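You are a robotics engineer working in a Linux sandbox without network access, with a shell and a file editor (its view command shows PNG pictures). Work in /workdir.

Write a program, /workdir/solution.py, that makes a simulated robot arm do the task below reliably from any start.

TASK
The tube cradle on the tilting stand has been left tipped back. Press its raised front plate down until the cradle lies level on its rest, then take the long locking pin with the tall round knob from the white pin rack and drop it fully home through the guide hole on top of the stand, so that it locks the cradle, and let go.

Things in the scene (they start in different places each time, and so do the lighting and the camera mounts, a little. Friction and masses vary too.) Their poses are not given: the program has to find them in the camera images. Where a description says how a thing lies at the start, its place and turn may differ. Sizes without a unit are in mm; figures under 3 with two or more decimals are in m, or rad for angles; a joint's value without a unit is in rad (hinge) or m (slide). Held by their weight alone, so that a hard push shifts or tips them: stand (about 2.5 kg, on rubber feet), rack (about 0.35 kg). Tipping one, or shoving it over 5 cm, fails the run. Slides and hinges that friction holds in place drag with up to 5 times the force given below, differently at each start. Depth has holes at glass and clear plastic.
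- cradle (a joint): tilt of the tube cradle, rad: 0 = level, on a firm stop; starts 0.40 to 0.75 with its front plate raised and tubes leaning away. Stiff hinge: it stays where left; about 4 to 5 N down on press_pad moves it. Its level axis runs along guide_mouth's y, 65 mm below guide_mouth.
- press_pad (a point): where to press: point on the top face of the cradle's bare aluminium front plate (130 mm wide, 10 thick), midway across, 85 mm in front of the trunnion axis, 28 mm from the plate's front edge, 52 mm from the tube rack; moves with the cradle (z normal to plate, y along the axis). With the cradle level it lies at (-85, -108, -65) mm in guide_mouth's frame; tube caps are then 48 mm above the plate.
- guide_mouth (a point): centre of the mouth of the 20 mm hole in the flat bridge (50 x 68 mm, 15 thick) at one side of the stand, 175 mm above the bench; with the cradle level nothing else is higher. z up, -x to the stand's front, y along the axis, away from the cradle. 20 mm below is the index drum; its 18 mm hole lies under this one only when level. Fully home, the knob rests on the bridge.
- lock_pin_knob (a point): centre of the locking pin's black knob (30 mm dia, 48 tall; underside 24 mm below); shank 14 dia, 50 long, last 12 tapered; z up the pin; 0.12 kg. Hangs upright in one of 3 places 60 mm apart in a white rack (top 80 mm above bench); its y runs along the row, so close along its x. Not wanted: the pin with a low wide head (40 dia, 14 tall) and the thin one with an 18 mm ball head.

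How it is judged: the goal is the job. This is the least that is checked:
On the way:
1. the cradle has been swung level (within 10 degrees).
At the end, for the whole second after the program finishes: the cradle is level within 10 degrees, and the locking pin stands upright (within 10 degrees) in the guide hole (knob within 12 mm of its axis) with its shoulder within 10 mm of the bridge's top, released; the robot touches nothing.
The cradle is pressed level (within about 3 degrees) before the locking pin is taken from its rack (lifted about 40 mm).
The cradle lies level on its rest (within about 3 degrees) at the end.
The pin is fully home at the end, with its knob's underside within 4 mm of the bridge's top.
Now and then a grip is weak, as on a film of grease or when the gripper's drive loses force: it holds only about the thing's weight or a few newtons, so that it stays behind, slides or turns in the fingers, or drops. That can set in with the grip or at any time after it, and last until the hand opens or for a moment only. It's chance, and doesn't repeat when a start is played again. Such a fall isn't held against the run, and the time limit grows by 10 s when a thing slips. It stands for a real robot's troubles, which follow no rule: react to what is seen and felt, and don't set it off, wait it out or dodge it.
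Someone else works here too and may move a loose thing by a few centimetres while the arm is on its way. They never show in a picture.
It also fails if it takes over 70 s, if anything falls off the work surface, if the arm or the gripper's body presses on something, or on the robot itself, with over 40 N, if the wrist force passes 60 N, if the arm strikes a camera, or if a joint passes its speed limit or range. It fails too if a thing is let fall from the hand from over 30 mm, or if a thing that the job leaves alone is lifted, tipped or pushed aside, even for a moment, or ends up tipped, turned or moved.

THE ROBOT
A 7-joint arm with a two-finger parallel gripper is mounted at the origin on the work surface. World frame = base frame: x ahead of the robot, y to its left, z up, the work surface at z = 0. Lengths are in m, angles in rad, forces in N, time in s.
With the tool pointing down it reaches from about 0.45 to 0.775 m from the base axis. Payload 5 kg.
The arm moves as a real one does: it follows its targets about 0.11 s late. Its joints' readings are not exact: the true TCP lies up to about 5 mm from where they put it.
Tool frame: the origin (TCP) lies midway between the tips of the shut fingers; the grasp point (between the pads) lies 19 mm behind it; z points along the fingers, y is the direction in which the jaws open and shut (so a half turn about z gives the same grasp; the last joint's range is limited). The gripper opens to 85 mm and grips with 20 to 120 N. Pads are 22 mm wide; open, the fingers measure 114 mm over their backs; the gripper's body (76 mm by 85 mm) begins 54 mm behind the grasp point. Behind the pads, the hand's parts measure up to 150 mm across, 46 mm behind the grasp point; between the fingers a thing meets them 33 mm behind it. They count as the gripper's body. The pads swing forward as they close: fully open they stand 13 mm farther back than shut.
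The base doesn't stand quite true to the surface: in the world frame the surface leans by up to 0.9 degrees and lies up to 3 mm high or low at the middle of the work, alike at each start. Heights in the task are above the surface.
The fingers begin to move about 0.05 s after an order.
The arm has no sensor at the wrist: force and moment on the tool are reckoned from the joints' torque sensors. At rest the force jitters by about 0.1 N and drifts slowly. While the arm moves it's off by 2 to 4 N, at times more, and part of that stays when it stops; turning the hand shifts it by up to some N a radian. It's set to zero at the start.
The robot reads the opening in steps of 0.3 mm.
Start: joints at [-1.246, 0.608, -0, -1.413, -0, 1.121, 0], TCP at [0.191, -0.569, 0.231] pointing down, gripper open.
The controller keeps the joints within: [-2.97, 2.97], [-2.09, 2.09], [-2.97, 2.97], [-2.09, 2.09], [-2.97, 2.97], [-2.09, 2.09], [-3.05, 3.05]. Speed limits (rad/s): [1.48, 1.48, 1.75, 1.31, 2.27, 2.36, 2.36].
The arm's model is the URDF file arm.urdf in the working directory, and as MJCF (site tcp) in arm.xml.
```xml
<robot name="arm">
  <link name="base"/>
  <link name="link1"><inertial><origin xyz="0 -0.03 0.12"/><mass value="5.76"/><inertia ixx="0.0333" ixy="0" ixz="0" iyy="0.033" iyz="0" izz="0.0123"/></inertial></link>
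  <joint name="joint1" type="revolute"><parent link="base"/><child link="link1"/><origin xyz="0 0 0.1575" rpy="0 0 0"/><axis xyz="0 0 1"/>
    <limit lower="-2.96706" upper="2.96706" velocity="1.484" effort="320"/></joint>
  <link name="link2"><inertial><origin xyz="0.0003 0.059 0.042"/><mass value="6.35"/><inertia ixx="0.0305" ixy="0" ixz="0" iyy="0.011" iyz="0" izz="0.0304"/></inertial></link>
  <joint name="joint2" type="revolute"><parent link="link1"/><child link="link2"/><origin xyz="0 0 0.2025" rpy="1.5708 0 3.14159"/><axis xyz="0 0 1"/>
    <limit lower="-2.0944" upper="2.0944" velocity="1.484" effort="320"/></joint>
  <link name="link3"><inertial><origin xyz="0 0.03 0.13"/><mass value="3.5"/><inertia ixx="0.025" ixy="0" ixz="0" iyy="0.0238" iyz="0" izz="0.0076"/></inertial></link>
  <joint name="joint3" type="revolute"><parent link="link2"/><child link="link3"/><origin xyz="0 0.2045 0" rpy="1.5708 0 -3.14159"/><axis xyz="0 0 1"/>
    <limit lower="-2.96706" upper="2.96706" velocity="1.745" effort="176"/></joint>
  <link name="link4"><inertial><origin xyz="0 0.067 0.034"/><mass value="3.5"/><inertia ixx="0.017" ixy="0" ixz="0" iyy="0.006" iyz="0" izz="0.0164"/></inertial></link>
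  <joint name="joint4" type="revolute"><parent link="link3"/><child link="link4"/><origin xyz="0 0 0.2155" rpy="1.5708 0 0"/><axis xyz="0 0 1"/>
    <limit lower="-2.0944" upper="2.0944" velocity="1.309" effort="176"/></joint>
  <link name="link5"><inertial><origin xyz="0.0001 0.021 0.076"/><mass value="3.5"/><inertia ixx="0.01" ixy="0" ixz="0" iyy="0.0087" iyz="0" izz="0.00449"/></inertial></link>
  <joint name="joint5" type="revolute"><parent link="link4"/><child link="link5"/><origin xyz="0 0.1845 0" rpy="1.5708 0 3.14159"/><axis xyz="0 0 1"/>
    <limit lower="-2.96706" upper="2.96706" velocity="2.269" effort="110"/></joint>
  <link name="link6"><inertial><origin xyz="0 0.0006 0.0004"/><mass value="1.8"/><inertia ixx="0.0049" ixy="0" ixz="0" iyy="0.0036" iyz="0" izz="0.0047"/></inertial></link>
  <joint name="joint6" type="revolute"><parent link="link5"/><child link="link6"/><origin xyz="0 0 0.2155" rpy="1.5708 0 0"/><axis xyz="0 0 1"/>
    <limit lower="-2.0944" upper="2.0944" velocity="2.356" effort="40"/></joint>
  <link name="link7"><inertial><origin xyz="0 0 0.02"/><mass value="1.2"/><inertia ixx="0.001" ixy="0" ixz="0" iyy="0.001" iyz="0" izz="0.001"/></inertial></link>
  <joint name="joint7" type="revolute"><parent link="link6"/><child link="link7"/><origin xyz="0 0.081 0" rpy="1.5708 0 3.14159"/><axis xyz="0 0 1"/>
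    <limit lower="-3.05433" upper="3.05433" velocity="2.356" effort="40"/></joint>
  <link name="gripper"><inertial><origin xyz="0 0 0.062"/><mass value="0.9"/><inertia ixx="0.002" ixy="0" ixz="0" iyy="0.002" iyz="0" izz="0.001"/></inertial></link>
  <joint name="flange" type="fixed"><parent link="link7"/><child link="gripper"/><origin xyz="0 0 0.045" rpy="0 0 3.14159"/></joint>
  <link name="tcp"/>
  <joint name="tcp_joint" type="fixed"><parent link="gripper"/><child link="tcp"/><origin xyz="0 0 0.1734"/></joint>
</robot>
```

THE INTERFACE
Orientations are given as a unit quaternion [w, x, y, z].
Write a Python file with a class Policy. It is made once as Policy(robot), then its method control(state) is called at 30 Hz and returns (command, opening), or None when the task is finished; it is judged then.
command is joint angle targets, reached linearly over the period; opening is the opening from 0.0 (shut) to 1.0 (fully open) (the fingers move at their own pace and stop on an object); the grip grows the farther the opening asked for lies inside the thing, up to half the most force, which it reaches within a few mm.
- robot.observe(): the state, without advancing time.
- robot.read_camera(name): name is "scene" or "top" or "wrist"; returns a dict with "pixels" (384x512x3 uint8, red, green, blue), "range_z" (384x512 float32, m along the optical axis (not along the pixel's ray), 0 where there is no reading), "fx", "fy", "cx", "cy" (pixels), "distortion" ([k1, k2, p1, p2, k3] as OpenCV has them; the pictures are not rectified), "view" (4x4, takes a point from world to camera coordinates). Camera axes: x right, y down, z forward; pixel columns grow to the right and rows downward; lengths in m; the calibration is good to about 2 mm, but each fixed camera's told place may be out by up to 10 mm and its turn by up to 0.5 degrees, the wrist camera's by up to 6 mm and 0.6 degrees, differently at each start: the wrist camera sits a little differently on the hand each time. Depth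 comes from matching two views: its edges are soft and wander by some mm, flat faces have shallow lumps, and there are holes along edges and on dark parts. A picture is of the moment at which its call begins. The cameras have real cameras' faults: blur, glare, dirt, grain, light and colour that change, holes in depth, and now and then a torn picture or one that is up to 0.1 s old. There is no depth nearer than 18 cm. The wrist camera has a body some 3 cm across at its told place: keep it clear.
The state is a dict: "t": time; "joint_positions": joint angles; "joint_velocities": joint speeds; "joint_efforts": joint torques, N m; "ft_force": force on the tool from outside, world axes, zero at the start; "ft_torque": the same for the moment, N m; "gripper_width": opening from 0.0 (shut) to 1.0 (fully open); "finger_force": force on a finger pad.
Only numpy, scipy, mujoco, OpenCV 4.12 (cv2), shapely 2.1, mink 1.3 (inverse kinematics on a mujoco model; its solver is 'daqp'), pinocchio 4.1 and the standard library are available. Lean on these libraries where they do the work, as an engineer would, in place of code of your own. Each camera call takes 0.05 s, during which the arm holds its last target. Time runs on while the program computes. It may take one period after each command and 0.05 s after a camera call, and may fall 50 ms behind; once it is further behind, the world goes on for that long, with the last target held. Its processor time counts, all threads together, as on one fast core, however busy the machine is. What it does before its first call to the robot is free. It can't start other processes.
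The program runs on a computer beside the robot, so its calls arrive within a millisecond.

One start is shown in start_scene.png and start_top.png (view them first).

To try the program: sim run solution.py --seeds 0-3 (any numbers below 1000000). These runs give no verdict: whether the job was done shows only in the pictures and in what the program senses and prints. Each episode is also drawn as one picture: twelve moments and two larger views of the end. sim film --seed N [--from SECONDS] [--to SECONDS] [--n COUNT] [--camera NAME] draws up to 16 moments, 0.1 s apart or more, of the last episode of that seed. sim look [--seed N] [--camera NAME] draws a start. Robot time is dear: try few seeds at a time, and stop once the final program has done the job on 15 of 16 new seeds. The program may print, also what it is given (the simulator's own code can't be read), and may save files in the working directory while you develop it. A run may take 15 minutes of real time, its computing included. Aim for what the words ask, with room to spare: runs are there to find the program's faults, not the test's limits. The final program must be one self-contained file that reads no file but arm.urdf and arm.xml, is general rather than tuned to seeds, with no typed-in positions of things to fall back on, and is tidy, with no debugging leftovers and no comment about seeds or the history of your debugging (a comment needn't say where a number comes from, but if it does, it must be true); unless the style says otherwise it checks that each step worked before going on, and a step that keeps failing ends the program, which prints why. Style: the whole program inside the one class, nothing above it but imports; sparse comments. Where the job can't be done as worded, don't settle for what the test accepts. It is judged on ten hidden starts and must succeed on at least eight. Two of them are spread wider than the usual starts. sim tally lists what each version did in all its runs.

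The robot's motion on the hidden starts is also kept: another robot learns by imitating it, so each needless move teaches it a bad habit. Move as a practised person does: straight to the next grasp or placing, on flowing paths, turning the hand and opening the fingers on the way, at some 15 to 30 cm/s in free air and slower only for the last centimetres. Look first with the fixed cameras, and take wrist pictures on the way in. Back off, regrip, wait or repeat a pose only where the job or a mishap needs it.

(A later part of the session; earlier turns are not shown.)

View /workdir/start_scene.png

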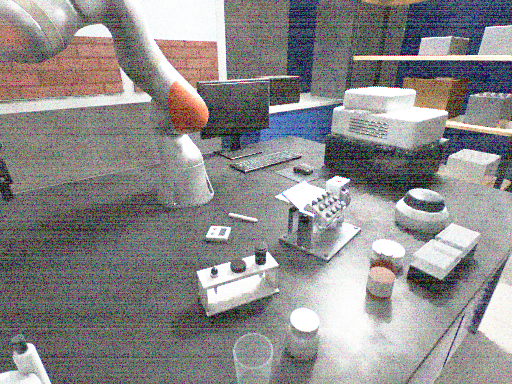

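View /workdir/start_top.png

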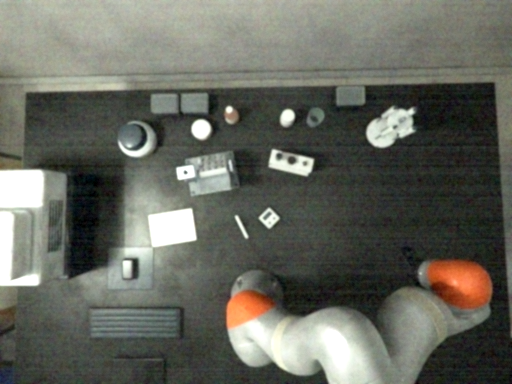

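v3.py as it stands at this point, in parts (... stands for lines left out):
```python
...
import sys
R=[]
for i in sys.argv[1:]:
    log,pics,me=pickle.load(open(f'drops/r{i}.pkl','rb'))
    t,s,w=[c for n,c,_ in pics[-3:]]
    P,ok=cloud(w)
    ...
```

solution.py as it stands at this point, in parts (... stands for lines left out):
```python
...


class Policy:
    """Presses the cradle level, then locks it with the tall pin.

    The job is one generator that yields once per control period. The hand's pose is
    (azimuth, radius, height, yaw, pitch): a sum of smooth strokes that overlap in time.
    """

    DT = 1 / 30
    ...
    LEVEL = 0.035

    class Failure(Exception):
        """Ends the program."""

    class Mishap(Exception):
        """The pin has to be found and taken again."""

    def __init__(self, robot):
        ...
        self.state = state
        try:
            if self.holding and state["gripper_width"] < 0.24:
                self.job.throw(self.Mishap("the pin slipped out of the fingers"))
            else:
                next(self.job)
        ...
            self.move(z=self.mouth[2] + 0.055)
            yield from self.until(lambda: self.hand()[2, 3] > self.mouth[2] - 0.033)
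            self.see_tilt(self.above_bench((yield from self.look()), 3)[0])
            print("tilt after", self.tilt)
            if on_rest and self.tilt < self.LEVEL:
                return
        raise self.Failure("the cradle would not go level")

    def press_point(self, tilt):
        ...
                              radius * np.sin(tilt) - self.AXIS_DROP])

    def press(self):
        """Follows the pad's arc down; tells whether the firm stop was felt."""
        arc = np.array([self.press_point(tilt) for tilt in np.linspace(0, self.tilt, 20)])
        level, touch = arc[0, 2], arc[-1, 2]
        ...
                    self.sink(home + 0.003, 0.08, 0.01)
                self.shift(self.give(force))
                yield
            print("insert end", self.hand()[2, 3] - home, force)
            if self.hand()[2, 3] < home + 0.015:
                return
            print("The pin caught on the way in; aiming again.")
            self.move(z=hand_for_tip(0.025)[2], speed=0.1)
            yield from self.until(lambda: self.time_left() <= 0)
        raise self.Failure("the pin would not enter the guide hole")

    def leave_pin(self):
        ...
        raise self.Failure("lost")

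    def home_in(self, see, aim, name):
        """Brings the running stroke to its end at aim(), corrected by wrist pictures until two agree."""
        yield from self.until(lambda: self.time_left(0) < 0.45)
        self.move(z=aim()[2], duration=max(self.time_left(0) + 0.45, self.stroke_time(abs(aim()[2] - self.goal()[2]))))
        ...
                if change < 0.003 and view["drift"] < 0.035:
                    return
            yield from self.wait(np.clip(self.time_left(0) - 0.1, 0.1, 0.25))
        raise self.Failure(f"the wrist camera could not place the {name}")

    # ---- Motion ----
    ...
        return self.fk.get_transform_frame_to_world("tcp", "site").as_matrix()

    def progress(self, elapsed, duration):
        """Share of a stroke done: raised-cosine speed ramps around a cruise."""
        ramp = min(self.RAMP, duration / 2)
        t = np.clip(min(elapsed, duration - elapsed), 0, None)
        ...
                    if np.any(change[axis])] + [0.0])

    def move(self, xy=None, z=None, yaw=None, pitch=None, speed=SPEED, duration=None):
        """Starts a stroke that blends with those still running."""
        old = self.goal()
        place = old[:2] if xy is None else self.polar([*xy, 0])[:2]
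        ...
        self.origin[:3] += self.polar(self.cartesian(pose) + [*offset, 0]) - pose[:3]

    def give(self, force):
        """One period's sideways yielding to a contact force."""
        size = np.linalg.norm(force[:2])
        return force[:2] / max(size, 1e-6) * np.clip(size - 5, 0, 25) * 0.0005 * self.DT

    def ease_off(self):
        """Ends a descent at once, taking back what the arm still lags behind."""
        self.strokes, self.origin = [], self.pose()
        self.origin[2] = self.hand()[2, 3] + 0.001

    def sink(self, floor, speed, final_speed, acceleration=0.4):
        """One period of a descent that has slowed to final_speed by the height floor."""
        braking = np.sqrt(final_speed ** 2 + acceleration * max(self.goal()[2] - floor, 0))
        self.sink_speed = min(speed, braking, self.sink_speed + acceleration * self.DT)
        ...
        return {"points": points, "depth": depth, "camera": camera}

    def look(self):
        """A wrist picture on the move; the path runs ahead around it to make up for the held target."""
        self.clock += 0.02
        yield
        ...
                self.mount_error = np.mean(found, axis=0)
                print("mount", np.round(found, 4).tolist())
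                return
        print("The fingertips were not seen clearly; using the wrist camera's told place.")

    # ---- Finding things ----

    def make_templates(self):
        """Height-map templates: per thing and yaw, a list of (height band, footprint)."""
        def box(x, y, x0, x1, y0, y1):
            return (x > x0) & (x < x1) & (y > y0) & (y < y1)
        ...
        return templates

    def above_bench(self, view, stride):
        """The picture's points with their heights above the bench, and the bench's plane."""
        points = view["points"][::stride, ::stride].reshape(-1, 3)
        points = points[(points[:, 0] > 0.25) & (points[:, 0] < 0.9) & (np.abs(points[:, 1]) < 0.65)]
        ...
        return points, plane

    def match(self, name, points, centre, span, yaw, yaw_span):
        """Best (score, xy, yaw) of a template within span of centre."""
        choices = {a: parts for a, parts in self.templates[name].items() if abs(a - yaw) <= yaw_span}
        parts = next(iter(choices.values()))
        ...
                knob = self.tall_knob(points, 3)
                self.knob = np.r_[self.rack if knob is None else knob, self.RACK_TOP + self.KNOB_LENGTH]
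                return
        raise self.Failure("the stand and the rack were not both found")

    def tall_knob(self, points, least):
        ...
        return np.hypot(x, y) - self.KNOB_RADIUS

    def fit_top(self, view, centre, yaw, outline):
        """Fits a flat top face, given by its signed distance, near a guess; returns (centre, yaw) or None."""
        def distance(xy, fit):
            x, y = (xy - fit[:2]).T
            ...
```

```bash
cd /workdir; cat > solution.py <<'E'
import cv2
import mink
import mujoco
import numpy as np
from scipy.optimize import least_squares
from scipy.spatial.transform import Rotation


class Policy:
    """Presses the cradle level, then locks it with the tall pin.

    The job is one generator that yields once per control period. The hand's pose is
    (azimuth, radius, height, yaw, pitch): a sum of smooth strokes that overlap in time.
    """

    DT = 1 / 30
    SPEED, TURN_SPEED, RAMP = 0.28, 1.5, 0.55
    JOINT_SPEEDS = 0.85 * np.array([1.48, 1.48, 1.75, 1.31, 2.27, 2.36, 2.36])
    BRIDGE_TOP, AXIS_DROP, PAD_Y, PAD_RADIUS, LEVEL = 0.175, 0.065, -0.108, 0.085, 0.035
    RACK_TOP, KNOB_LENGTH, KNOB_RADIUS, SHANK_LENGTH = 0.080, 0.048, 0.015, 0.050
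    STROKE, HALF_FINGER, GRIP_DEPTH, READY, LEAN = 0.085, 0.011, 0.038, 0.7, np.pi / 4
    CELL = 0.005

    class Failure(Exception):
        """Ends the program."""

    class Mishap(Exception):
        """The pin has to be found and taken again."""

    def __init__(self, robot):
        self.robot = robot
        model = mujoco.MjModel.from_xml_path("arm.xml")
        self.ik, self.fk = mink.Configuration(model), mink.Configuration(model)
        self.reach = mink.FrameTask("tcp", "site", 1.0, 0.15)
        self.elbow = mink.PostureTask(model, [0, 0, 0.02, 0, 0, 0, 0])
        self.elbow.set_target(np.zeros(7))
        self.limits = [mink.ConfigurationLimit(model, min_distance_from_limits=0.03)]
        self.templates = self.make_templates()
        self.rays, self.strokes = {}, []
        self.mount_error, self.tip = np.zeros(3), np.zeros(3)
        self.clock, self.opening, self.sink_speed, self.holding = 0.0, 1.0, 0.0, False
        self.job = self.run()

    def control(self, state):
        self.state = state
        try:
            if self.holding and state["gripper_width"] < self.held_width - 0.008 and state["finger_force"] < 3:
                self.job.throw(self.Mishap("the pin slipped out of the fingers"))
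            else:
                next(self.job)
        except StopIteration:
            return None
        except self.Failure as failure:
            print("Stopped:", failure)
            return None
        self.clock += self.DT
        pose, before = self.pose(), self.ik.q
        turn = mink.SO3.from_matrix(self.hand_rotation(*pose[3:]))
        self.reach.set_target(mink.SE3.from_rotation_and_translation(turn, self.cartesian(pose)))
        for _ in range(2):
            step = mink.solve_ik(self.ik, [self.reach, self.elbow], 1.0, "daqp", 1e-6, limits=self.limits)
            self.ik.integrate_inplace(step, 1.0)
        step = self.ik.q - before
        self.ik.update(before + step / max(1.0, np.max(np.abs(step) / (self.JOINT_SPEEDS * self.DT))))
        return self.ik.q, self.opening

    # ---- The job ----

    def run(self):
        self.ik.update(self.state["joint_positions"])
        hand = self.hand()
        self.origin = np.r_[self.polar(hand[:3, 3]), np.arctan2(hand[1, 0], hand[0, 0]), 0.0]
        self.survey()
        self.calibrate_wrist()
        yield from self.level_cradle()
        take = self.take_upright_pin
        for _ in range(4):
            try:
                yield from take()
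                if self.holding:
                    yield from self.insert_pin()
                    yield from self.leave_pin()
                return
            except self.Mishap as mishap:
                print(f"At {self.state['t']:.1f} s {mishap}.")
                self.holding, take = False, self.recover_pin
        raise self.Failure("the pin was not seated in four tries")

    def level_cradle(self):
        def over_pad():
            return np.r_[self.press_point(self.tilt)[:2], self.mouth[2] + 0.065]

        self.opening = 0.0
        self.move(xy=over_pad()[:2], z=self.mouth[2] + 0.09, yaw=self.stand_yaw)
        for _ in range(4):
            yield from self.home_in(self.see_stand, over_pad, 0.006, "stand")
            if self.tilt < self.LEVEL:
                return
            on_rest = yield from self.press()
            self.move(z=self.mouth[2] + 0.055)
            yield from self.until(lambda: self.hand()[2, 3] > self.mouth[2] - 0.033)
            self.see_tilt(self.above_bench((yield from self.look()), 3)[0])
            print("tilt after", self.tilt)  # DBG
            if on_rest and self.tilt < self.LEVEL:
                return
        raise self.Failure("the cradle would not go level")

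    def press_point(self, tilt):
        # The finger's edge creeps towards the hinge, so friction steadies the stand instead of tipping it.
        radius = self.PAD_RADIUS + 0.002 + 0.010 * tilt
        return self.on_stand([self.HALF_FINGER - radius * np.cos(tilt), self.PAD_Y,
                              radius * np.sin(tilt) - self.AXIS_DROP])

    def press(self):
        """Follows the pad's arc down; tells whether the firm stop was felt."""
        arc = np.array([self.press_point(tilt) for tilt in np.linspace(0, self.tilt, 20)])
        level, touch = arc[0, 2], arc[-1, 2]
        self.sink_speed, last = 0.0, arc[-1, :2]
        free, drag = [self.state["ft_force"]], []
        for _ in self.wait(8.0):
            z, force = self.hand()[2, 3], self.state["ft_force"] - np.median(free[-10:], axis=0)
            if z > touch + 0.012:
                free.append(self.state["ft_force"])
            elif z < touch - 0.003:
                drag.append(force[2])
            on_rest = z < level + 0.006 and force[2] > (np.median(drag[-15:]) + 5 if len(drag) > 5 else 28)
            missed = (len(drag) > 12 and np.mean(drag) < 1.5) or z < level - 0.008
            if on_rest or missed or np.linalg.norm(force) > 42:
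                print("press end", z - level, force, np.median(drag), on_rest, missed)  # DBG
                self.ease_off()
                return on_rest
            if self.goal()[2] > touch:
                self.sink(touch + 0.002, 0.15, 0.04)
            else:
                self.sink(level + 0.002, 0.06, 0.008)
            here = np.array([np.interp(self.pose()[2], arc[:, 2], arc[:, k]) for k in (0, 1)])
            self.shift(here - last + self.give(force))
            last = here
            yield
        return False

    def take_upright_pin(self):
        # The jaws close across the row, with the wrist camera on the side of the stand.
        side = np.sign((self.mouth - self.knob) @ self.heading(self.rack_yaw + np.pi / 2))
        self.opening = self.READY
        self.move(xy=self.knob[:2], yaw=self.rack_yaw + side * np.pi / 2)
        yield from self.home_in(self.see_knob, lambda: self.knob + [0, 0, 0.042], 0.003, "pin")
        yield from self.lower(self.knob[2] - self.GRIP_DEPTH, 0.15)
        yield from self.grip(2 * self.KNOB_RADIUS)
        self.tip = np.array([0, 0, self.KNOB_LENGTH + self.SHANK_LENGTH - self.GRIP_DEPTH])
        self.move(z=self.mouth[2] + 0.10)
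        yield from self.until(lambda: self.hand()[2, 3] > self.knob[2] + 0.03)
        self.see_held_pin((yield from self.look()))
        self.move(xy=self.hand_for_tip(0)[:2], z=self.hand_for_tip(0.04)[2])

    def lower(self, height, speed, slant=np.zeros(2)):
        """Sinks to a height, going sideways by slant for each metre down."""
        self.sink_speed, free = 0.0, self.state["ft_force"]
        while self.goal()[2] > height:
            if self.state["ft_force"][2] - free[2] > 10:
                self.ease_off()
                raise self.Mishap("the hand met something on the way down")
            self.sink(height, speed, 0.01, 0.5)
            self.shift(slant * self.sink_speed * self.DT)
            yield

    def grip(self, size):
        self.opening = 0.0
        yield from self.until(lambda: self.state["finger_force"] > 15, 0.7)
        yield from self.wait(0.1)
        self.held_width = self.state["gripper_width"]
        print("grip", self.held_width * 85, self.state["finger_force"])  # DBG
        if abs(self.held_width * self.STROKE - size) > 0.006:
            raise self.Mishap("the fingers did not close on the pin")
        self.holding = True

    def hand_for_tip(self, height):
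        """Where the TCP must be for the held pin's tip to be this high over the guide's mouth."""
        return self.mouth + [0, 0, height] - self.hand_rotation(*self.goal()[3:]) @ self.tip

    def insert_pin(self):
        upright = abs(self.goal()[4]) < 0.1
        hover = 0.02 if upright else 0.045

        def see(view):
            if upright:
                self.see_held_pin(view)
            return (yield from self.see_stand(view))

        for _ in range(3):
            yield from self.home_in(see, lambda: self.hand_for_tip(hover), 0.003, "guide hole")
            entry, home = self.hand_for_tip(0)[2], self.hand_for_tip(-self.SHANK_LENGTH)[2]
            self.sink_speed, free = 0.0, self.state["ft_force"]
            # A lighter grip lets a blocked pin slide in the fingers.
            self.opening = self.held_width - 0.012
            while self.goal()[2] > home + 0.001:
                force = self.state["ft_force"] - free
                if force[2] > 7:
                    self.ease_off()
                    break
                if self.goal()[2] > entry - 0.004:
                    self.sink(entry + 0.002, 0.08, 0.025)
                else:
                    self.sink(home + 0.005, 0.07, 0.012)
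                self.shift(self.give(force))
                yield
            print("insert end", self.hand()[2, 3] - home, force, self.state["finger_force"], self.state["gripper_width"] * 85)  # DBG
            if self.hand()[2, 3] < home + 0.015:
                return
            print("The pin caught on the way in; aiming again.")
            self.opening = 0.0
            self.move(z=self.hand_for_tip(hover + 0.015)[2], speed=0.1)
            yield from self.until(lambda: self.time_left() <= 0)
        raise self.Failure("the pin would not enter the guide hole")

    def leave_pin(self):
        self.holding, self.opening = False, self.READY
        yield from self.until(lambda: self.state["gripper_width"] > 0.42, 0.5)
        back = self.goal()[4] / self.LEAN * self.heading(self.goal()[3])[:2]
        self.move(xy=self.cartesian(self.goal())[:2] + 0.05 * back, z=self.mouth[2] + self.KNOB_LENGTH + 0.05)
        yield from self.until(lambda: self.time_left() <= 0)
        if not (yield from self.pin_is_home()):
            raise self.Mishap("the pin was not seen home")

    def pin_is_home(self):
        seat = self.mouth + [0, 0, self.KNOB_LENGTH]
        for _ in range(3):
            fit = self.fit_top((yield from self.look()), seat, 0.0, self.knob_outline)
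            print("end", fit and fit[0] - seat)  # DBG
            if fit and abs(fit[0][2] - seat[2]) < 0.004:
                return True
        return False

    def home_in(self, see, aim, tolerance, name):
        """Brings the running stroke to its end at aim(), corrected by wrist pictures until two agree."""
        yield from self.until(lambda: self.time_left(0) < 0.45)
        drop = abs(aim()[2] - self.goal()[2])
        self.move(z=aim()[2], duration=max(self.time_left(0) + 0.45, self.stroke_time(drop)))
        seen = False
        for _ in range(14):
            before = aim()
            view = yield from self.look()
            found = yield from see(view)
            change = np.linalg.norm(aim() - before)
            print(name, round(self.state["t"], 2), found, np.round(aim(), 4), round(view["drift"], 3), np.round(self.tip, 4))  # DBG
            if found:
                settled = seen and change < tolerance and view["drift"] < 0.1
                self.move(xy=aim()[:2], z=aim()[2], duration=max(self.time_left(0), min(0.3 + 12 * change, 0.9)))
                if settled:
                    return
                seen = True
            yield from self.wait(np.clip(self.time_left(0) - 0.1, 0.1, 0.3))
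        raise self.Failure(f"the wrist camera could not place the {name}")

    # ---- Getting a lost pin back ----

    def recover_pin(self):
        """Ends with the pin in hand and on its way to the guide, unless it has fallen home."""
        lost = self.hand()[:3, 3]
        self.opening = self.READY
        self.brake()
        if np.linalg.norm((lost - self.knob)[:2]) < 0.02:
            self.move(z=max(self.goal()[2], self.knob[2] + 0.07))
            yield from self.until(lambda: self.time_left() <= 0)
            if (yield from self.see_knob((yield from self.look()))):
                return (yield from self.take_upright_pin())
        for spot in (lost, self.mouth, self.knob, (self.mouth + self.knob) / 2):
            self.move(z=0.34)
            yield from self.until(lambda: self.hand()[2, 3] > 0.22)
            self.move(xy=spot[:2] * np.clip(np.hypot(*spot[:2]), 0.48, 0.68) / np.hypot(*spot[:2]), pitch=0.0)
            yield from self.until(lambda: self.time_left() <= 0)
            view = yield from self.look()
            if (yield from self.see_stand(view)) and (yield from self.pin_is_home()):
                return
            if (yield from self.see_knob(view)):
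                return (yield from self.take_upright_pin())
            self.pin, self.pin_yaw = self.hand()[:3, 3], 0.0
            if (yield from self.see_lying_pin(view, 0.3, np.pi)):
                return (yield from self.take_lying_pin(self.obstacles(view)))
        raise self.Failure("the lost pin is neither in the rack, in the guide nor flat on the bench")

    def leaning_grasp(self, knob, yaw):
        return knob + 0.006 * self.heading(yaw) - [0, 0, 0.003]

    def leaning_room(self, obstacles, knob, yaw):
        """Clearance for the leaning grasp and its way in; negative also where the arm can't lean that way."""
        grasp, back = self.leaning_grasp(knob, yaw), -self.hand_rotation(yaw, -self.LEAN)[:, 2]
        wrist_radius = np.hypot(*(grasp + 0.3 * back)[:2])
        if abs(np.cos(yaw - self.polar(knob)[0])) > 0.5 or not 0.47 < wrist_radius < 0.72:
            return -1.0
        return min(self.room(obstacles, grasp + way * back, yaw, -self.LEAN, 0.05) for way in (0, 0.04, 0.08))

    def take_lying_pin(self, obstacles):
        """Takes the knob with the hand leaning one way, so that leaning the other way stands the pin up."""
        if self.leaning_room(obstacles, self.pin, self.pin_yaw) < 0.006:
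            yield from self.lay_pin_in_the_open(obstacles)

        def aim():
            return self.leaning_grasp(self.pin, self.pin_yaw) - 0.075 * self.hand_rotation(self.pin_yaw, -self.LEAN)[:, 2]

        self.opening = 0.6
        self.move(z=0.22)
        yield from self.until(lambda: self.hand()[2, 3] > 0.12)
        self.move(xy=aim()[:2], yaw=self.wrapped(self.pin_yaw, self.pin), pitch=-self.LEAN)
        yield from self.until(lambda: self.time_left() < 0.3)
        yield from self.close_in_on_lying_pin(aim, 0.0)
        grasp, ahead = self.leaning_grasp(self.pin, self.pin_yaw), self.heading(self.pin_yaw)
        yield from self.lower(grasp[2], 0.06, np.tan(self.LEAN) * ahead[:2])
        yield from self.grip(2 * self.KNOB_RADIUS)
        hand = self.hand()
        self.tip = (self.pin + (self.KNOB_LENGTH / 2 + self.SHANK_LENGTH) * ahead - hand[:3, 3]) @ hand[:3, :3]
        self.tip[1] = 0.0
        self.move(z=self.mouth[2] + 0.12)
        yield from self.until(lambda: self.hand()[2, 3] > self.mouth[2] + 0.04)
        yaw = self.polar(self.mouth)[0] + np.sign(self.goal()[3] - self.goal()[0]) * np.pi / 2
        target = self.mouth - self.hand_rotation(yaw, np.pi / 2 - self.LEAN) @ self.tip
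        self.move(xy=target[:2], yaw=yaw, pitch=np.pi / 2 - self.LEAN)

    def close_in_on_lying_pin(self, aim, yaw_offset):
        self.move(z=aim()[2])
        yield from self.until(lambda: self.time_left() < 0.2)
        yield from self.home_in(lambda view: self.see_lying_pin(view, 0.05, 0.6), aim, 0.003, "fallen pin")
        self.move(yaw=self.wrapped(self.pin_yaw + yaw_offset, self.pin), duration=0.4)

    def lay_pin_in_the_open(self, obstacles):
        """Lifts the pin from straight above and puts it down where the leaning grasp has room."""
        places = []
        for azimuth in np.arange(-0.75, 0.76, 0.1):
            for radius in (0.46, 0.52, 0.58, 0.64):
                knob = self.cartesian([azimuth, radius, self.pin[2]])
                for yaw in (azimuth - np.pi / 2, azimuth + np.pi / 2):
                    tip = knob + 0.06 * self.heading(yaw)
                    if min(self.room(obstacles, point, yaw, 0.0, 0.03) for point in (knob, tip)) > 0.015:
                        room = self.leaning_room(obstacles, knob, yaw)
                        places += [(np.linalg.norm(knob - self.pin) - min(room, 0.03), yaw, knob)] * int(room > 0.012)
            yield
        holds = [(min(self.room(obstacles, self.pin + along * self.heading(self.pin_yaw) - [0, 0, 0.009],
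                                self.pin_yaw + flip, 0.0, size + 0.014), 0.01) - along / 100, along, size, flip)
                 for along, size in ((0.0, 0.03), (0.014, 0.03), (0.04, 0.014), (0.052, 0.014)) for flip in (0.0, np.pi)
                 if abs(self.wrapped(self.pin_yaw + flip, self.pin) - self.polar(self.pin)[0]) < 2.6]
        room, along, size, flip = max(holds)
        print("holds", np.round(holds, 3).tolist(), len(places))  # DBG
        if not places or room < -0.002 or not 0.42 < self.polar(self.pin)[1] < 0.79:
            raise self.Failure("the fallen pin lies where the hand has no room to take it")
        _, yaw, knob = min(places, key=lambda place: place[0])

        def aim():
            return self.pin + along * self.heading(self.pin_yaw) + [0, 0, 0.08]

        self.opening = (size + 0.014) / self.STROKE
        self.move(xy=aim()[:2], z=0.22, yaw=self.wrapped(self.pin_yaw + flip, self.pin))
        yield from self.until(lambda: self.time_left() < 0.3)
        yield from self.close_in_on_lying_pin(aim, flip)
        yield from self.lower(self.pin[2] - 0.009, 0.1)
        yield from self.grip(size)
        self.move(z=0.21)
        yield from self.until(lambda: self.hand()[2, 3] > 0.17)
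        knob[2] = self.pin[2] + (knob - self.pin)[:2] @ self.bench[:2]
        self.move(xy=(knob + along * self.heading(yaw))[:2], yaw=self.wrapped(yaw + flip, knob))
        yield from self.until(lambda: self.time_left() < 0.2)
        yield from self.lower(knob[2] - 0.005, 0.15)
        self.holding, self.opening = False, (size + 0.014) / self.STROKE
        self.pin, self.pin_yaw = knob, yaw
        yield from self.wait(0.3)

    def obstacles(self, view):
        """Tops of the things on the bench other than the fallen pin, one point per centimetre."""
        points = np.vstack([self.surveyed, self.above_bench(view, 3)[0]])
        x, y, _ = ((points - self.pin) @ Rotation.from_euler("z", self.pin_yaw).as_matrix()).T
        on_pin = (np.abs(x - 0.025) < 0.058) & (np.abs(y) < 0.021) & (points[:, 2] < 0.04)
        points = points[~on_pin & (points[:, 2] > 0.011) & (points[:, 2] < 0.45)]
        points = points[np.argsort(-points[:, 2])]
        return points[np.unique(np.round(points[:, :2] * 100) @ [1000, 1], return_index=True)[1]]

    def room(self, obstacles, tcp, yaw, pitch, opening):
        """Least gap between the hand, taken as a set of balls, and the obstacles."""
        finger = opening / 2 + 0.008
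        half = [(0, finger, -0.012, 0.011), (0, finger + 0.003, -0.032, 0.013), (0, finger + 0.012, -0.055, 0.018),
                (0, 0.052, -0.075, 0.022), (0, 0.042, -0.1, 0.025)]
        balls = np.array(half + [(x, -y, z, r) for x, y, z, r in half] + [
            (0, 0, -0.105, 0.045), (0, 0, -0.15, 0.047), (0, 0, -0.21, 0.055), (0, 0, -0.3, 0.085), (0.066, 0, -0.143, 0.024)])
        centres = tcp + balls[:, :3] @ self.hand_rotation(yaw, pitch).T
        near = obstacles[np.abs(obstacles[:, :2] - centres[:, :2].mean(axis=0)).max(axis=1) < 0.25]
        gaps = centres[:, None] - near
        gaps[..., 2] = np.maximum(gaps[..., 2], 0)
        return (np.linalg.norm(gaps, axis=2) - balls[:, 3:]).min(initial=0.1)

    # ---- Motion ----

    @staticmethod
    def polar(point):
        return np.array([np.arctan2(point[1], point[0]), np.hypot(point[0], point[1]), point[2]])

    @staticmethod
    def cartesian(pose):
        return np.array([pose[1] * np.cos(pose[0]), pose[1] * np.sin(pose[0]), pose[2]])

    @staticmethod
    def heading(yaw):
        return np.array([np.cos(yaw), np.sin(yaw), 0.0])

    @staticmethod
    def hand_rotation(yaw, pitch):
        return Rotation.from_euler("ZYX", [yaw, pitch, np.pi]).as_matrix()

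    def wrapped(self, yaw, point):
        """The same yaw within the last joint's range, for a hand at this point."""
        azimuth = self.polar(point)[0]
        return azimuth + (yaw - azimuth + np.pi) % (2 * np.pi) - np.pi

    def hand(self):
        self.fk.update(self.state["joint_positions"])
        return self.fk.get_transform_frame_to_world("tcp", "site").as_matrix()

    def progress(self, elapsed, duration):
        """Share of a stroke done: raised-cosine speed ramps around a cruise."""
        ramp = min(self.RAMP, duration / 2)
        t = max(min(elapsed, duration - elapsed), 0.0)
        done = (t - ramp / np.pi * np.sin(np.pi * t / ramp)) / 2 if t < ramp else t - ramp / 2
        done /= duration - ramp
        return done if elapsed < duration / 2 else 1 - done

    def pose(self, ahead=0.0):
        return self.origin + sum(change * self.progress(self.clock + ahead - start, duration)
                                 for change, start, duration in self.strokes)

    def goal(self):
        return self.origin + sum(change for change, _, _ in self.strokes)

    def time_left(self, axis=slice(None)):
        return max([start + duration - self.clock for change, start, duration in self.strokes
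                    if np.any(change[axis])] + [0.0])

    def move(self, xy=None, z=None, yaw=None, pitch=None, speed=SPEED, duration=None):
        """Starts a stroke that blends with those still running."""
        old = self.goal()
        place = old[:2] if xy is None else self.polar([*xy, 0])[:2]
        change = np.r_[place, [o if n is None else n for o, n in zip(old[2:], (z, yaw, pitch))]] - old
        if duration is None:
            length = np.linalg.norm(change[:3] * [old[1] + change[1] / 2, 1, 1])
            duration = self.stroke_time(length, np.hypot(change[3] - change[0], 2 * change[4]), speed)
        self.strokes.append((change, self.clock, duration))

    def stroke_time(self, length, turn=0.0, speed=SPEED):
        cruise = max(length / speed, turn / self.TURN_SPEED, 0.02)
        return cruise + self.RAMP if cruise > self.RAMP else 2 * np.sqrt(cruise * self.RAMP)

    def brake(self, seconds=0.3):
        """Replaces the running strokes with the second half of one that has their present speed."""
        pose = self.pose()
        change = (self.pose(0.01) - pose) / 0.01 * seconds
        self.strokes, self.origin = [(change, self.clock - seconds, 2 * seconds)], pose - change / 2

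    def shift(self, offset):
        pose = self.pose()
        self.origin[:3] += self.polar(self.cartesian(pose) + [*offset, 0]) - pose[:3]

    def give(self, force):
        """One period's sideways yielding to a contact force."""
        size = np.linalg.norm(force[:2])
        return force[:2] / max(size, 1e-6) * np.clip(size - 5, 0, 25) * 0.0005 * self.DT

    def sink(self, floor, speed, final_speed, acceleration=0.4):
        """One period of a descent that has slowed to final_speed by the height floor."""
        braking = np.sqrt(final_speed ** 2 + acceleration * max(self.goal()[2] - floor, 0))
        self.sink_speed = min(speed, braking, self.sink_speed + acceleration * self.DT)
        self.origin[2] -= self.sink_speed * self.DT

    def ease_off(self):
        """Ends a descent at once, taking back what the arm still lags behind."""
        self.strokes, self.origin = [], self.pose()
        self.origin[2] = self.hand()[2, 3] + 0.001

    def wait(self, seconds):
        for _ in range(round(seconds / self.DT)):
            yield

    def until(self, done, timeout=8.0):
        for _ in self.wait(timeout):
            if done():
                return
            yield

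    # ---- Cameras ----

    def read(self, name):
        picture = self.robot.read_camera(name)
        if name not in self.rays:
            matrix = np.array([[picture["fx"], 0, picture["cx"]], [0, picture["fy"], picture["cy"]], [0, 0, 1]])
            rows, columns = picture["range_z"].shape
            pixels = np.dstack(np.meshgrid(np.arange(columns), np.arange(rows))).astype(np.float32)
            flat = cv2.undistortPoints(pixels.reshape(-1, 1, 2), matrix, np.array(picture["distortion"], float))
            self.rays[name] = np.dstack([flat.reshape(rows, columns, 2), np.ones((rows, columns), np.float32)])
        depth, camera, hand = picture["range_z"], np.linalg.inv(picture["view"]), self.hand()
        if name == "wrist":
            camera[:3, 3] += hand[:3, :3] @ self.mount_error
        points = cv2.transform(self.rays[name] * depth[..., None], camera[:3])
        points[depth <= 0] = np.nan
        return {"points": points, "depth": depth, "camera": camera, "hand": hand}

    def look(self):
        """A wrist picture on the move; the path runs ahead around it to make up for the held target."""
        self.clock += 0.02
        yield
        view = self.read("wrist")
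        jacobian = view["hand"][:3, :3] @ self.fk.get_frame_jacobian("tcp", "site")[:3]
        view["drift"] = np.linalg.norm(jacobian[:2] @ self.state["joint_velocities"])
        self.clock += 0.02
        yield
        return view

    @staticmethod
    def blind_patches(view):
        return cv2.morphologyEx((view["depth"] <= 0).astype(np.uint8), cv2.MORPH_OPEN, np.ones((5, 5)))

    def calibrate_wrist(self):
        """Finds the camera's offset on the hand from the open fingertips, which are too near to give depth."""
        corners = np.array([[self.HALF_FINGER, side * self.STROKE / 2, -0.014] for side in (-1, 1)])
        first_row, middle, found = 205, 270, []
        for _ in range(5):
            view = self.read("wrist")
            mount = np.linalg.inv(view["hand"]) @ view["camera"]
            blind = self.blind_patches(view)
            labels = cv2.connectedComponents(blind)[1]
            fingers = np.isin(labels, labels[-1][blind[-1] > 0])
            seen = []
            for side in (-1, 1):
                half = fingers[first_row:, middle + side * np.arange(150)]
                top = (half.sum(axis=1) >= 8).argmax()
                inner = min(int(np.median(half[top:top + 28][-20:].argmax(axis=1))), 135)
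                top = int(np.median(half[:, inner + 6:inner + 14].argmax(axis=0)))
                seen.append(self.rays["wrist"][min(first_row + top + 1, 383), middle + side * (inner + 2), :2])

            def misfit(error):
                local = (corners - mount[:3, 3] - error) @ mount[:3, :3]
                return (local[:, :2] / local[:, 2:] - seen).ravel()

            fit = least_squares(misfit, np.zeros(3), x_scale=0.01)
            if np.abs(fit.x).max() < 0.01 and np.abs(fit.fun).max() < 0.012:
                agreeing = [error for error in found if np.linalg.norm(error - fit.x) < 0.003]
                if agreeing:
                    self.mount_error = np.mean(agreeing + [fit.x], axis=0)
                    print("mount", self.mount_error, len(found))  # DBG
                    return
                found.append(fit.x)
        print("The fingertips were not seen clearly; using the wrist camera's told place.")

    # ---- Finding things ----

    def make_templates(self):
        """Height-map templates: per thing and yaw, a list of (height band, footprint)."""
        def box(x, y, x0, x1, y0, y1):
            return (x > x0) & (x < x1) & (y > y0) & (y < y1)

        def stand(x, y):
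            body = box(x, y, -0.12, 0.07, -0.18, -0.037) | box(x, y, -0.035, 0.035, -0.22, 0.045)
            return [((0.163, 0.187), box(x, y, -0.025, 0.025, -0.034, 0.034)),
                    ((0.10, 0.21), box(x, y, -0.085, 0.045, -0.173, -0.043)),
                    ((-0.02, 0.06), box(x, y, -0.135, 0.085, -0.21, 0.06) & ~body)]

        def rack(x, y):
            body = box(x, y, -0.032, 0.032, -0.097, 0.097)
            return [((0.068, 0.14), box(x, y, -0.025, 0.025, -0.09, 0.09)),
                    ((-0.02, 0.05), box(x, y, -0.05, 0.05, -0.115, 0.115) & ~body)]

        def lying_pin(x, y):
            body = box(x, y, -0.031, 0.031, -0.021, 0.021) | box(x, y, 0, 0.08, -0.014, 0.014)
            return [((0.023, 0.037), box(x, y, -0.021, 0.021, -0.009, 0.009)),
                    ((0.012, 0.027), box(x, y, 0.03, 0.064, -0.005, 0.005)),
                    ((-0.02, 0.014), box(x, y, -0.04, 0.085, -0.03, 0.03) & ~body)]

        templates = {}
        for name, shape, cells, yaws in (("stand", stand, 50, range(-72, 73, 4)), ("rack", rack, 26, range(-90, 90, 4)),
                                         ("lying pin", lying_pin, 18, range(-180, 180, 8))):
            x, y = np.mgrid[-cells:cells + 1, -cells:cells + 1] * self.CELL
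            templates[name] = {
                yaw: [(band, (mask / mask.sum()).astype(np.float32)) for band, mask in
                      shape(x * np.cos(yaw) + y * np.sin(yaw), y * np.cos(yaw) - x * np.sin(yaw))]
                for yaw in np.radians(yaws)}
        return templates

    def above_bench(self, view, stride):
        """The picture's points with their heights above the bench, and the bench's plane."""
        points = view["points"][::stride, ::stride].reshape(-1, 3)
        points = points[(points[:, 0] > 0.2) & (points[:, 0] < 0.9) & (np.abs(points[:, 1]) < 0.7)]
        low = points[np.abs(points[:, 2]) < 0.04][::7]
        if len(low) < 50:
            return points, np.zeros(3)
        basis = np.c_[low[:, :2], np.ones(len(low))]
        plane = np.array([0, 0, np.median(low[:, 2])])
        for band in (0.01, 0.006, 0.004):
            near = np.abs(basis @ plane - low[:, 2]) < band
            plane = np.linalg.lstsq(basis[near], low[near, 2], rcond=None)[0]
        points[:, 2] -= points[:, :2] @ plane[:2] + plane[2]
        return points, plane

    def match(self, name, points, centre, span, yaw, yaw_span):
        """Best (score, xy, yaw) of a template within span of centre."""
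        choices = {a: parts for a, parts in self.templates[name].items() if np.cos(a - yaw) >= np.cos(yaw_span)}
        parts = next(iter(choices.values()))
        reach = np.round(np.broadcast_to(span, 2) / self.CELL).astype(int)
        half = reach + len(parts[0][1]) // 2
        cells = np.round((points[:, :2] - centre) / self.CELL).astype(int) + half
        inside = np.all((cells >= 0) & (cells <= 2 * half), axis=1)
        heights = np.full(2 * half + 1, np.nan, np.float32)
        np.fmax.at(heights, tuple(cells[inside].T), points[inside, 2])
        votes = [(2.0 * ((heights > low) & (heights < high)) - np.isfinite(heights)).astype(np.float32)
                 for (low, high), _ in parts]
        best = (-np.inf, centre, yaw)
        for a, parts in choices.items():
            score = sum(cv2.matchTemplate(vote, mask, cv2.TM_CCORR) for vote, (_, mask) in zip(votes, parts))
            if score.max() > best[0]:
                cell = np.unravel_index(score.argmax(), score.shape)
                best = (score.max(), centre + (cell - reach) * self.CELL, a)
        return best

    def survey(self):
        """Places the stand, the rack and the knob roughly, from the top camera."""
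        work_area = (np.array([0.6, 0.0]), (0.25, 0.58), 0.0, np.pi)
        for _ in range(5):
            view = self.read("top")
            points, self.bench = self.above_bench(view, 1)
            stand_score, mouth, self.stand_yaw = self.match("stand", points, *work_area)
            rack_score, self.rack, self.rack_yaw = self.match("rack", points, *work_area)
            print("survey", stand_score, rack_score, mouth, self.stand_yaw, self.rack, self.rack_yaw)  # DBG
            if stand_score > 1.4 and rack_score > 0.9:
                break
        else:
            raise self.Failure("the stand and the rack were not both found")
        self.mouth, self.tilt = np.r_[mouth, self.BRIDGE_TOP], 0.57
        knob = self.tall_knob(points, self.rack, self.rack_yaw, 3)
        self.knob = np.r_[self.rack if knob is None else knob, self.RACK_TOP + self.KNOB_LENGTH]
        # Glass gives no depth, so blind patches count as obstacles.
        eye, rays = view["camera"][:3, 3], self.rays["top"][self.blind_patches(view) > 0] @ view["camera"][:3, :3].T
        glass = eye + rays * (0.05 - eye[2]) / rays[:, 2:] + [0, 0, 0.05]
        self.surveyed = np.vstack([points[points[:, 2] > 0.02], glass[np.abs(glass[:, :2]).max(axis=1) < 0.9]])

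    def tall_knob(self, points, rack, yaw, least):
        tall = points[np.abs(points[:, 2] - self.RACK_TOP - self.KNOB_LENGTH) < 0.014]
        offset = np.abs((tall - [*rack, 0]) @ Rotation.from_euler("z", yaw).as_matrix())
        tall = tall[np.all(offset[:, :2] < [0.025, 0.09], axis=1), :2]
        return np.median(tall, axis=0) if len(tall) >= least else None

    def on_stand(self, local):
        return self.mouth + Rotation.from_euler("z", self.stand_yaw).apply(local)

    @staticmethod
    def bridge_outline(x, y):
        return np.maximum(np.maximum(np.abs(x) - 0.025, np.abs(y) - 0.034), 0.0105 - np.hypot(x, y))

    def knob_outline(self, x, y):
        return np.hypot(x, y) - self.KNOB_RADIUS

    def fit_top(self, view, centre, yaw, outline):
        """Fits a flat top face, given by its signed distance, near a guess; returns (centre, yaw) or None."""
        def distance(xy, fit):
            x, y = (xy - fit[:2]).T
            return outline(x * np.cos(fit[2]) + y * np.sin(fit[2]), y * np.cos(fit[2]) - x * np.sin(fit[2]))

        points, eye = view["points"][::2, ::2].reshape(-1, 3), view["camera"][:3, 3]
        points = points[points[:, 2] < centre[2] + 0.02].astype(float)
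        fit = np.r_[centre[:2], yaw, 0.0]  # the last entry is how much the outline has swollen
        heights = points[points[:, 2] > centre[2] - 0.015]
        heights = heights[distance(heights[:, :2], fit) < -0.003, 2]
        if len(heights) < 20:
            return None
        top = np.median(heights)
        points = points[points[:, 2] < top + 0.004]
        xy = eye[:2] + (points[:, :2] - eye[:2]) * (top - eye[2]) / (points[:, 2:] - eye[2])
        near = np.abs(xy - fit[:2]).max(axis=1) < 0.06
        xy, on_top = xy[near], points[near, 2] > top - 0.0025
        for soft in (0.004, 0.0012):
            edge = np.abs(distance(xy, fit)) < 0.004 + 2 * soft
            if edge.sum() < 60:
                return None

            def misfit(p):
                cover = 0.5 - 0.5 * np.tanh((distance(xy[edge], p) - p[3]) / soft)
                return np.r_[cover - on_top[edge], p[2] - yaw, 500 * p[3]]

            result = least_squares(misfit, fit, method="lm", x_scale=[1, 1, 30, 1], max_nfev=40, ftol=1e-4)
            fit = result.x
        if np.mean(np.abs(result.fun) > 0.7) > 0.1 or abs(fit[3]) > 0.003:
            return None
        return np.r_[fit[:2], top], fit[2]

    def see_stand(self, view):
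        points, bench = self.above_bench(view, 3)
        _, xy, yaw = self.match("stand", points, self.mouth[:2], 0.07, self.stand_yaw, 0.15)
        yield
        fit = self.fit_top(view, np.r_[xy, bench @ [*xy, 1] + self.BRIDGE_TOP], yaw, self.bridge_outline)
        if fit:
            self.mouth, self.stand_yaw = fit
            self.see_tilt(points)
        return bool(fit)

    def see_tilt(self, points):
        hinge = np.r_[self.on_stand([0, self.PAD_Y, 0])[:2], self.BRIDGE_TOP - self.AXIS_DROP]
        x, y, z = ((points - hinge) @ Rotation.from_euler("z", self.stand_yaw).as_matrix()).T
        plate = (np.abs(y) < 0.055) & (x < -0.045) & (z > -0.015) & (np.abs(np.hypot(x, z) - self.PAD_RADIUS) < 0.02)
        if plate.sum() > 30:
            self.tilt = np.median(np.arctan2(z, -x)[plate])

    def see_knob(self, view):
        points, bench = self.above_bench(view, 3)
        score, rack, yaw = self.match("rack", points, self.rack, 0.07, self.rack_yaw, 0.25)
        yield
        xy = self.tall_knob(points, rack, yaw, 15) if score > 0.5 else None
        if xy is None:
            return False
        top = bench @ [*xy, 1] + self.RACK_TOP + self.KNOB_LENGTH
        fit = self.fit_top(view, np.r_[xy, top], 0.0, self.knob_outline)
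        if fit:
            self.knob, self.rack, self.rack_yaw = fit[0], rack, yaw
        return bool(fit)

    def see_held_pin(self, view):
        """Measures how far the pin has slid from the strip of shank that shows below the knob."""
        hand = view["hand"]
        x, y, z = ((view["points"][150:300, 220:320].reshape(-1, 3) - hand[:3, 3]) @ hand[:3, :3]).T
        shank = (np.abs(y) < 0.009) & (x > -0.015) & (x < 0.011) & (z < self.tip[2] + 0.035)
        shank &= z < hand[2, 3] - self.mouth[2] - 0.008 if hand[2, 3] > self.mouth[2] + 0.06 else z < hand[2, 3] - 0.1
        if shank.sum() > 50:
            slide = (np.percentile(z[shank], 25) - 0.0365) / 1.15
            self.tip[2] = self.KNOB_LENGTH + self.SHANK_LENGTH - self.GRIP_DEPTH + (slide if slide > 0.005 else 0)
            print("held", shank.sum(), round(slide, 4), np.percentile(x[shank], 75).round(4))  # DBG

    def see_lying_pin(self, view, span, yaw_span):
        points, bench = self.above_bench(view, 1)
        score, xy, yaw = self.match("lying pin", points, self.pin[:2], span, self.pin_yaw, yaw_span)
        print("lying", score, xy, yaw)  # DBG
        yield
        if score < 1.5:
            return False
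        points = points[np.abs(points[:, :2] - xy).max(axis=1) < 0.08]
        centre = np.r_[xy, 0.0]
        for _ in range(3):
            turn = Rotation.from_euler("z", yaw).as_matrix()
            local = (points - centre) @ turn
            x, y, z = local.T
            knob = local[(np.abs(x) < 0.032) & (np.abs(y) < 0.017) & (z > 0.0255) & (z < 0.04)]
            shank = local[(x > 0.034) & (x < 0.066) & (np.abs(y) < 0.012) & (z > 0.015) & (z < 0.03)]
            if len(knob) < 30 or len(shank) < 10:
                return False
            middle = np.percentile(knob[:, :2], [3, 97], axis=0).mean(axis=0)
            centre += turn @ [*middle, 0]
            yaw += np.arctan2(*(np.median(shank[:, :2], axis=0) - middle)[::-1])
        crest = np.percentile(knob[:, 2], 80)
        print("   fit", centre, yaw, crest, np.percentile(shank[:, 2], 80), np.polyfit(knob[abs(knob[:,1])<.004,0],knob[abs(knob[:,1])<.004,2],1))  # DBG
        self.pin, self.pin_yaw = np.r_[centre[:2], bench @ [*centre[:2], 1] + crest - self.KNOB_RADIUS], yaw
        return True
E
cat > t3.py <<'E'
from solution import *
import pickle,time
np.set_printoptions(precision=4,suppress=True,linewidth=160)
class R:
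    def read_camera(s,n): return s.c
def fin(g):
    try:
        while 1: next(g)
    except StopIteration as e: return e.value
r=R();P=Policy(r)
for i in (56513,38958,56245,44346,83777,7110,82271,78938):
    log,pics,P.mount_error=pickle.load(open(f'drops/r{i}.pkl','rb'))
    r.c=pics[0][1];P.state=pics[0][2];P.survey()
    r.c=pics[-1][1];P.state=pics[-1][2];v=P.read('wrist');P.pin=P.hand()[:3,3];P.pin_yaw=0;t=time.time()
    if fin(P.see_lying_pin(v,.3,np.pi)):
        o=P.obstacles(v);print(i,time.time()-t,len(o),P.leaning_room(o,P.pin,P.pin_yaw))
        g=P.lay_pin_in_the_open(o);P.origin=np.r_[0,.5,.3,0,0]
        try:
            for _ in range(17): next(g)
        except Exception as e: print(repr(e))
        print(time.time()-t)
E
OMP_NUM_THREADS=1 python t3.py
```

```text
survey 2.1582856 1.333462 [0.67 0.21] -0.20943951023931956 [ 0.62  -0.325] -0.17453292519943295
lying 1.056682 [0.3453 0.0013] -1.0471975511965976
survey 2.1864905 1.435811 [ 0.64  -0.135] 0.0 [0.695 0.21 ] -0.17453292519943295
lying 2.0754898 [0.6573 0.0991] -0.20943951023931956
   fit [0.6563 0.1008 0.    ] -0.34490730181207746 0.02966435998678207 0.020804474130272862 [0.0019 0.0291]
38958 0.10100483894348145 1716 -1.0
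holds [[-0.019, 0.0, 0.03, 0.0], [-0.021, 0.014, 0.03, 0.0], [-0.011, 0.04, 0.014, 0.0], [-0.002, 0.052, 0.014, 0.0]] 7
Failure('the fallen pin lies where the hand has no room to take it')
0.27138185501098633
survey 2.3634138 1.5495509 [0.555 0.285] 0.0 [ 0.59 -0.22] -0.10471975511965978
lying 2.9788733 [0.6142 0.046 ] -1.4660765716752369
   fit [0.6144 0.0507 0.    ] -1.529201691276005 0.029721304401755334 0.021472284197807313 [0.0065 0.0294]
56245 0.09691691398620605 1969 -0.038354764412020986
holds [[-0.013, 0.0, 0.03, 0.0], [-0.013, 0.0, 0.03, 3.142], [-0.019, 0.014, 0.03, 0.0], [-0.019, 0.014, 0.03, 3.142], [-0.025, 0.04, 0.014, 0.0], [-0.025, 0.04, 0.014, 3.142], [-0.025, 0.052, 0.014, 0.0], [-0.025, 0.052, 0.014, 3.142]] 2
Failure('the fallen pin lies where the hand has no room to take it')
0.2568633556365967
survey 2.1883254 1.4429975 [ 0.525 -0.055] -0.06981317007977318 [0.535 0.265] 0.17453292519943295
lying 3.0 [0.5418 0.0305] 1.4660765716752369
   fit [0.5447 0.0342 0.    ] 1.4469335994113268 0.029373252764344212 0.02127955928444862 [-0.0017  0.029 ]
44346 0.07807326316833496 1852 -0.04469212390453727
holds [[-0.01, 0.0, 0.03, 0.0], [-0.019, 0.0, 0.03, 3.142], [-0.018, 0.014, 0.03, 0.0], [-0.018, 0.014, 0.03, 3.142], [-0.026, 0.04, 0.014, 0.0], [-0.026, 0.04, 0.014, 3.142], [-0.027, 0.052, 0.014, 0.0], [-0.027, 0.052, 0.014, 3.142]] 4
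Failure('the fallen pin lies where the hand has no room to take it')
0.1991138458251953
survey 2.1283543 1.39633 [0.58 0.29] 0.06981317007977318 [ 0.64 -0.28] -0.03490658503988659
lying 2.02215 [0.7558 0.082 ] -2.303834612632515
   fit [0.7582 0.0757 0.    ] -2.3896013993155787 0.029870155826210977 0.02127264589071274 [0.0083 0.0289]
83777 0.0914454460144043 2687 -1.0
holds [[-0.03, 0.0, 0.03, 0.0], [-0.03, 0.0, 0.03, 3.142], [-0.021, 0.014, 0.03, 0.0], [-0.021, 0.014, 0.03, 3.142], [-0.022, 0.04, 0.014, 0.0], [-0.022, 0.04, 0.014, 3.142], [-0.027, 0.052, 0.014, 0.0], [-0.027, 0.052, 0.014, 3.142]] 5
Failure('the fallen pin lies where the hand has no room to take it')
0.29516053199768066
survey 2.308198 1.4410183 [ 0.49  -0.005] 0.20943951023931956 [0.52 0.26] 0.17453292519943295
lying 1.5891473 [0.3434 0.0434] 1.6057029118347832
survey 1.9943209 1.648219 [0.55 0.36] -0.20943951023931956 [ 0.495 -0.175] 0.17453292519943295
lying 2.6135943 [ 0.6676 -0.0074] -2.5830872929516078
   fit [ 0.6709 -0.0078  0.    ] -2.6637130710926553 0.029260312020778657 0.02047489807009697 [-0.0117  0.0287]
82271 0.10768938064575195 1779 -1.0
holds [[0.01, 0.0, 0.03, 3.142], [0.01, 0.014, 0.03, 3.142], [0.008, 0.04, 0.014, 3.142], [0.006, 0.052, 0.014, 3.142]] 7
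0.2702922821044922
survey 2.0338328 1.6162126 [0.535 0.365] -0.20943951023931956 [ 0.51 -0.13] -0.17453292519943295
lying 2.4542649 [ 0.7481 -0.0118] 0.20943951023931956
   fit [ 0.7518 -0.0112  0.    ] 0.28519756792691053 0.029563549533486368 0.022486700862646102 [0.0044 0.029 ]
78938 0.10819888114929199 2140 -1.0
holds [[-0.015, 0.0, 0.03, 0.0], [-0.022, 0.014, 0.03, 0.0], [-0.022, 0.04, 0.014, 0.0], [-0.023, 0.052, 0.014, 0.0]] 0
Failure('the fallen pin lies where the hand has no room to take it')
0.2665867805480957
```

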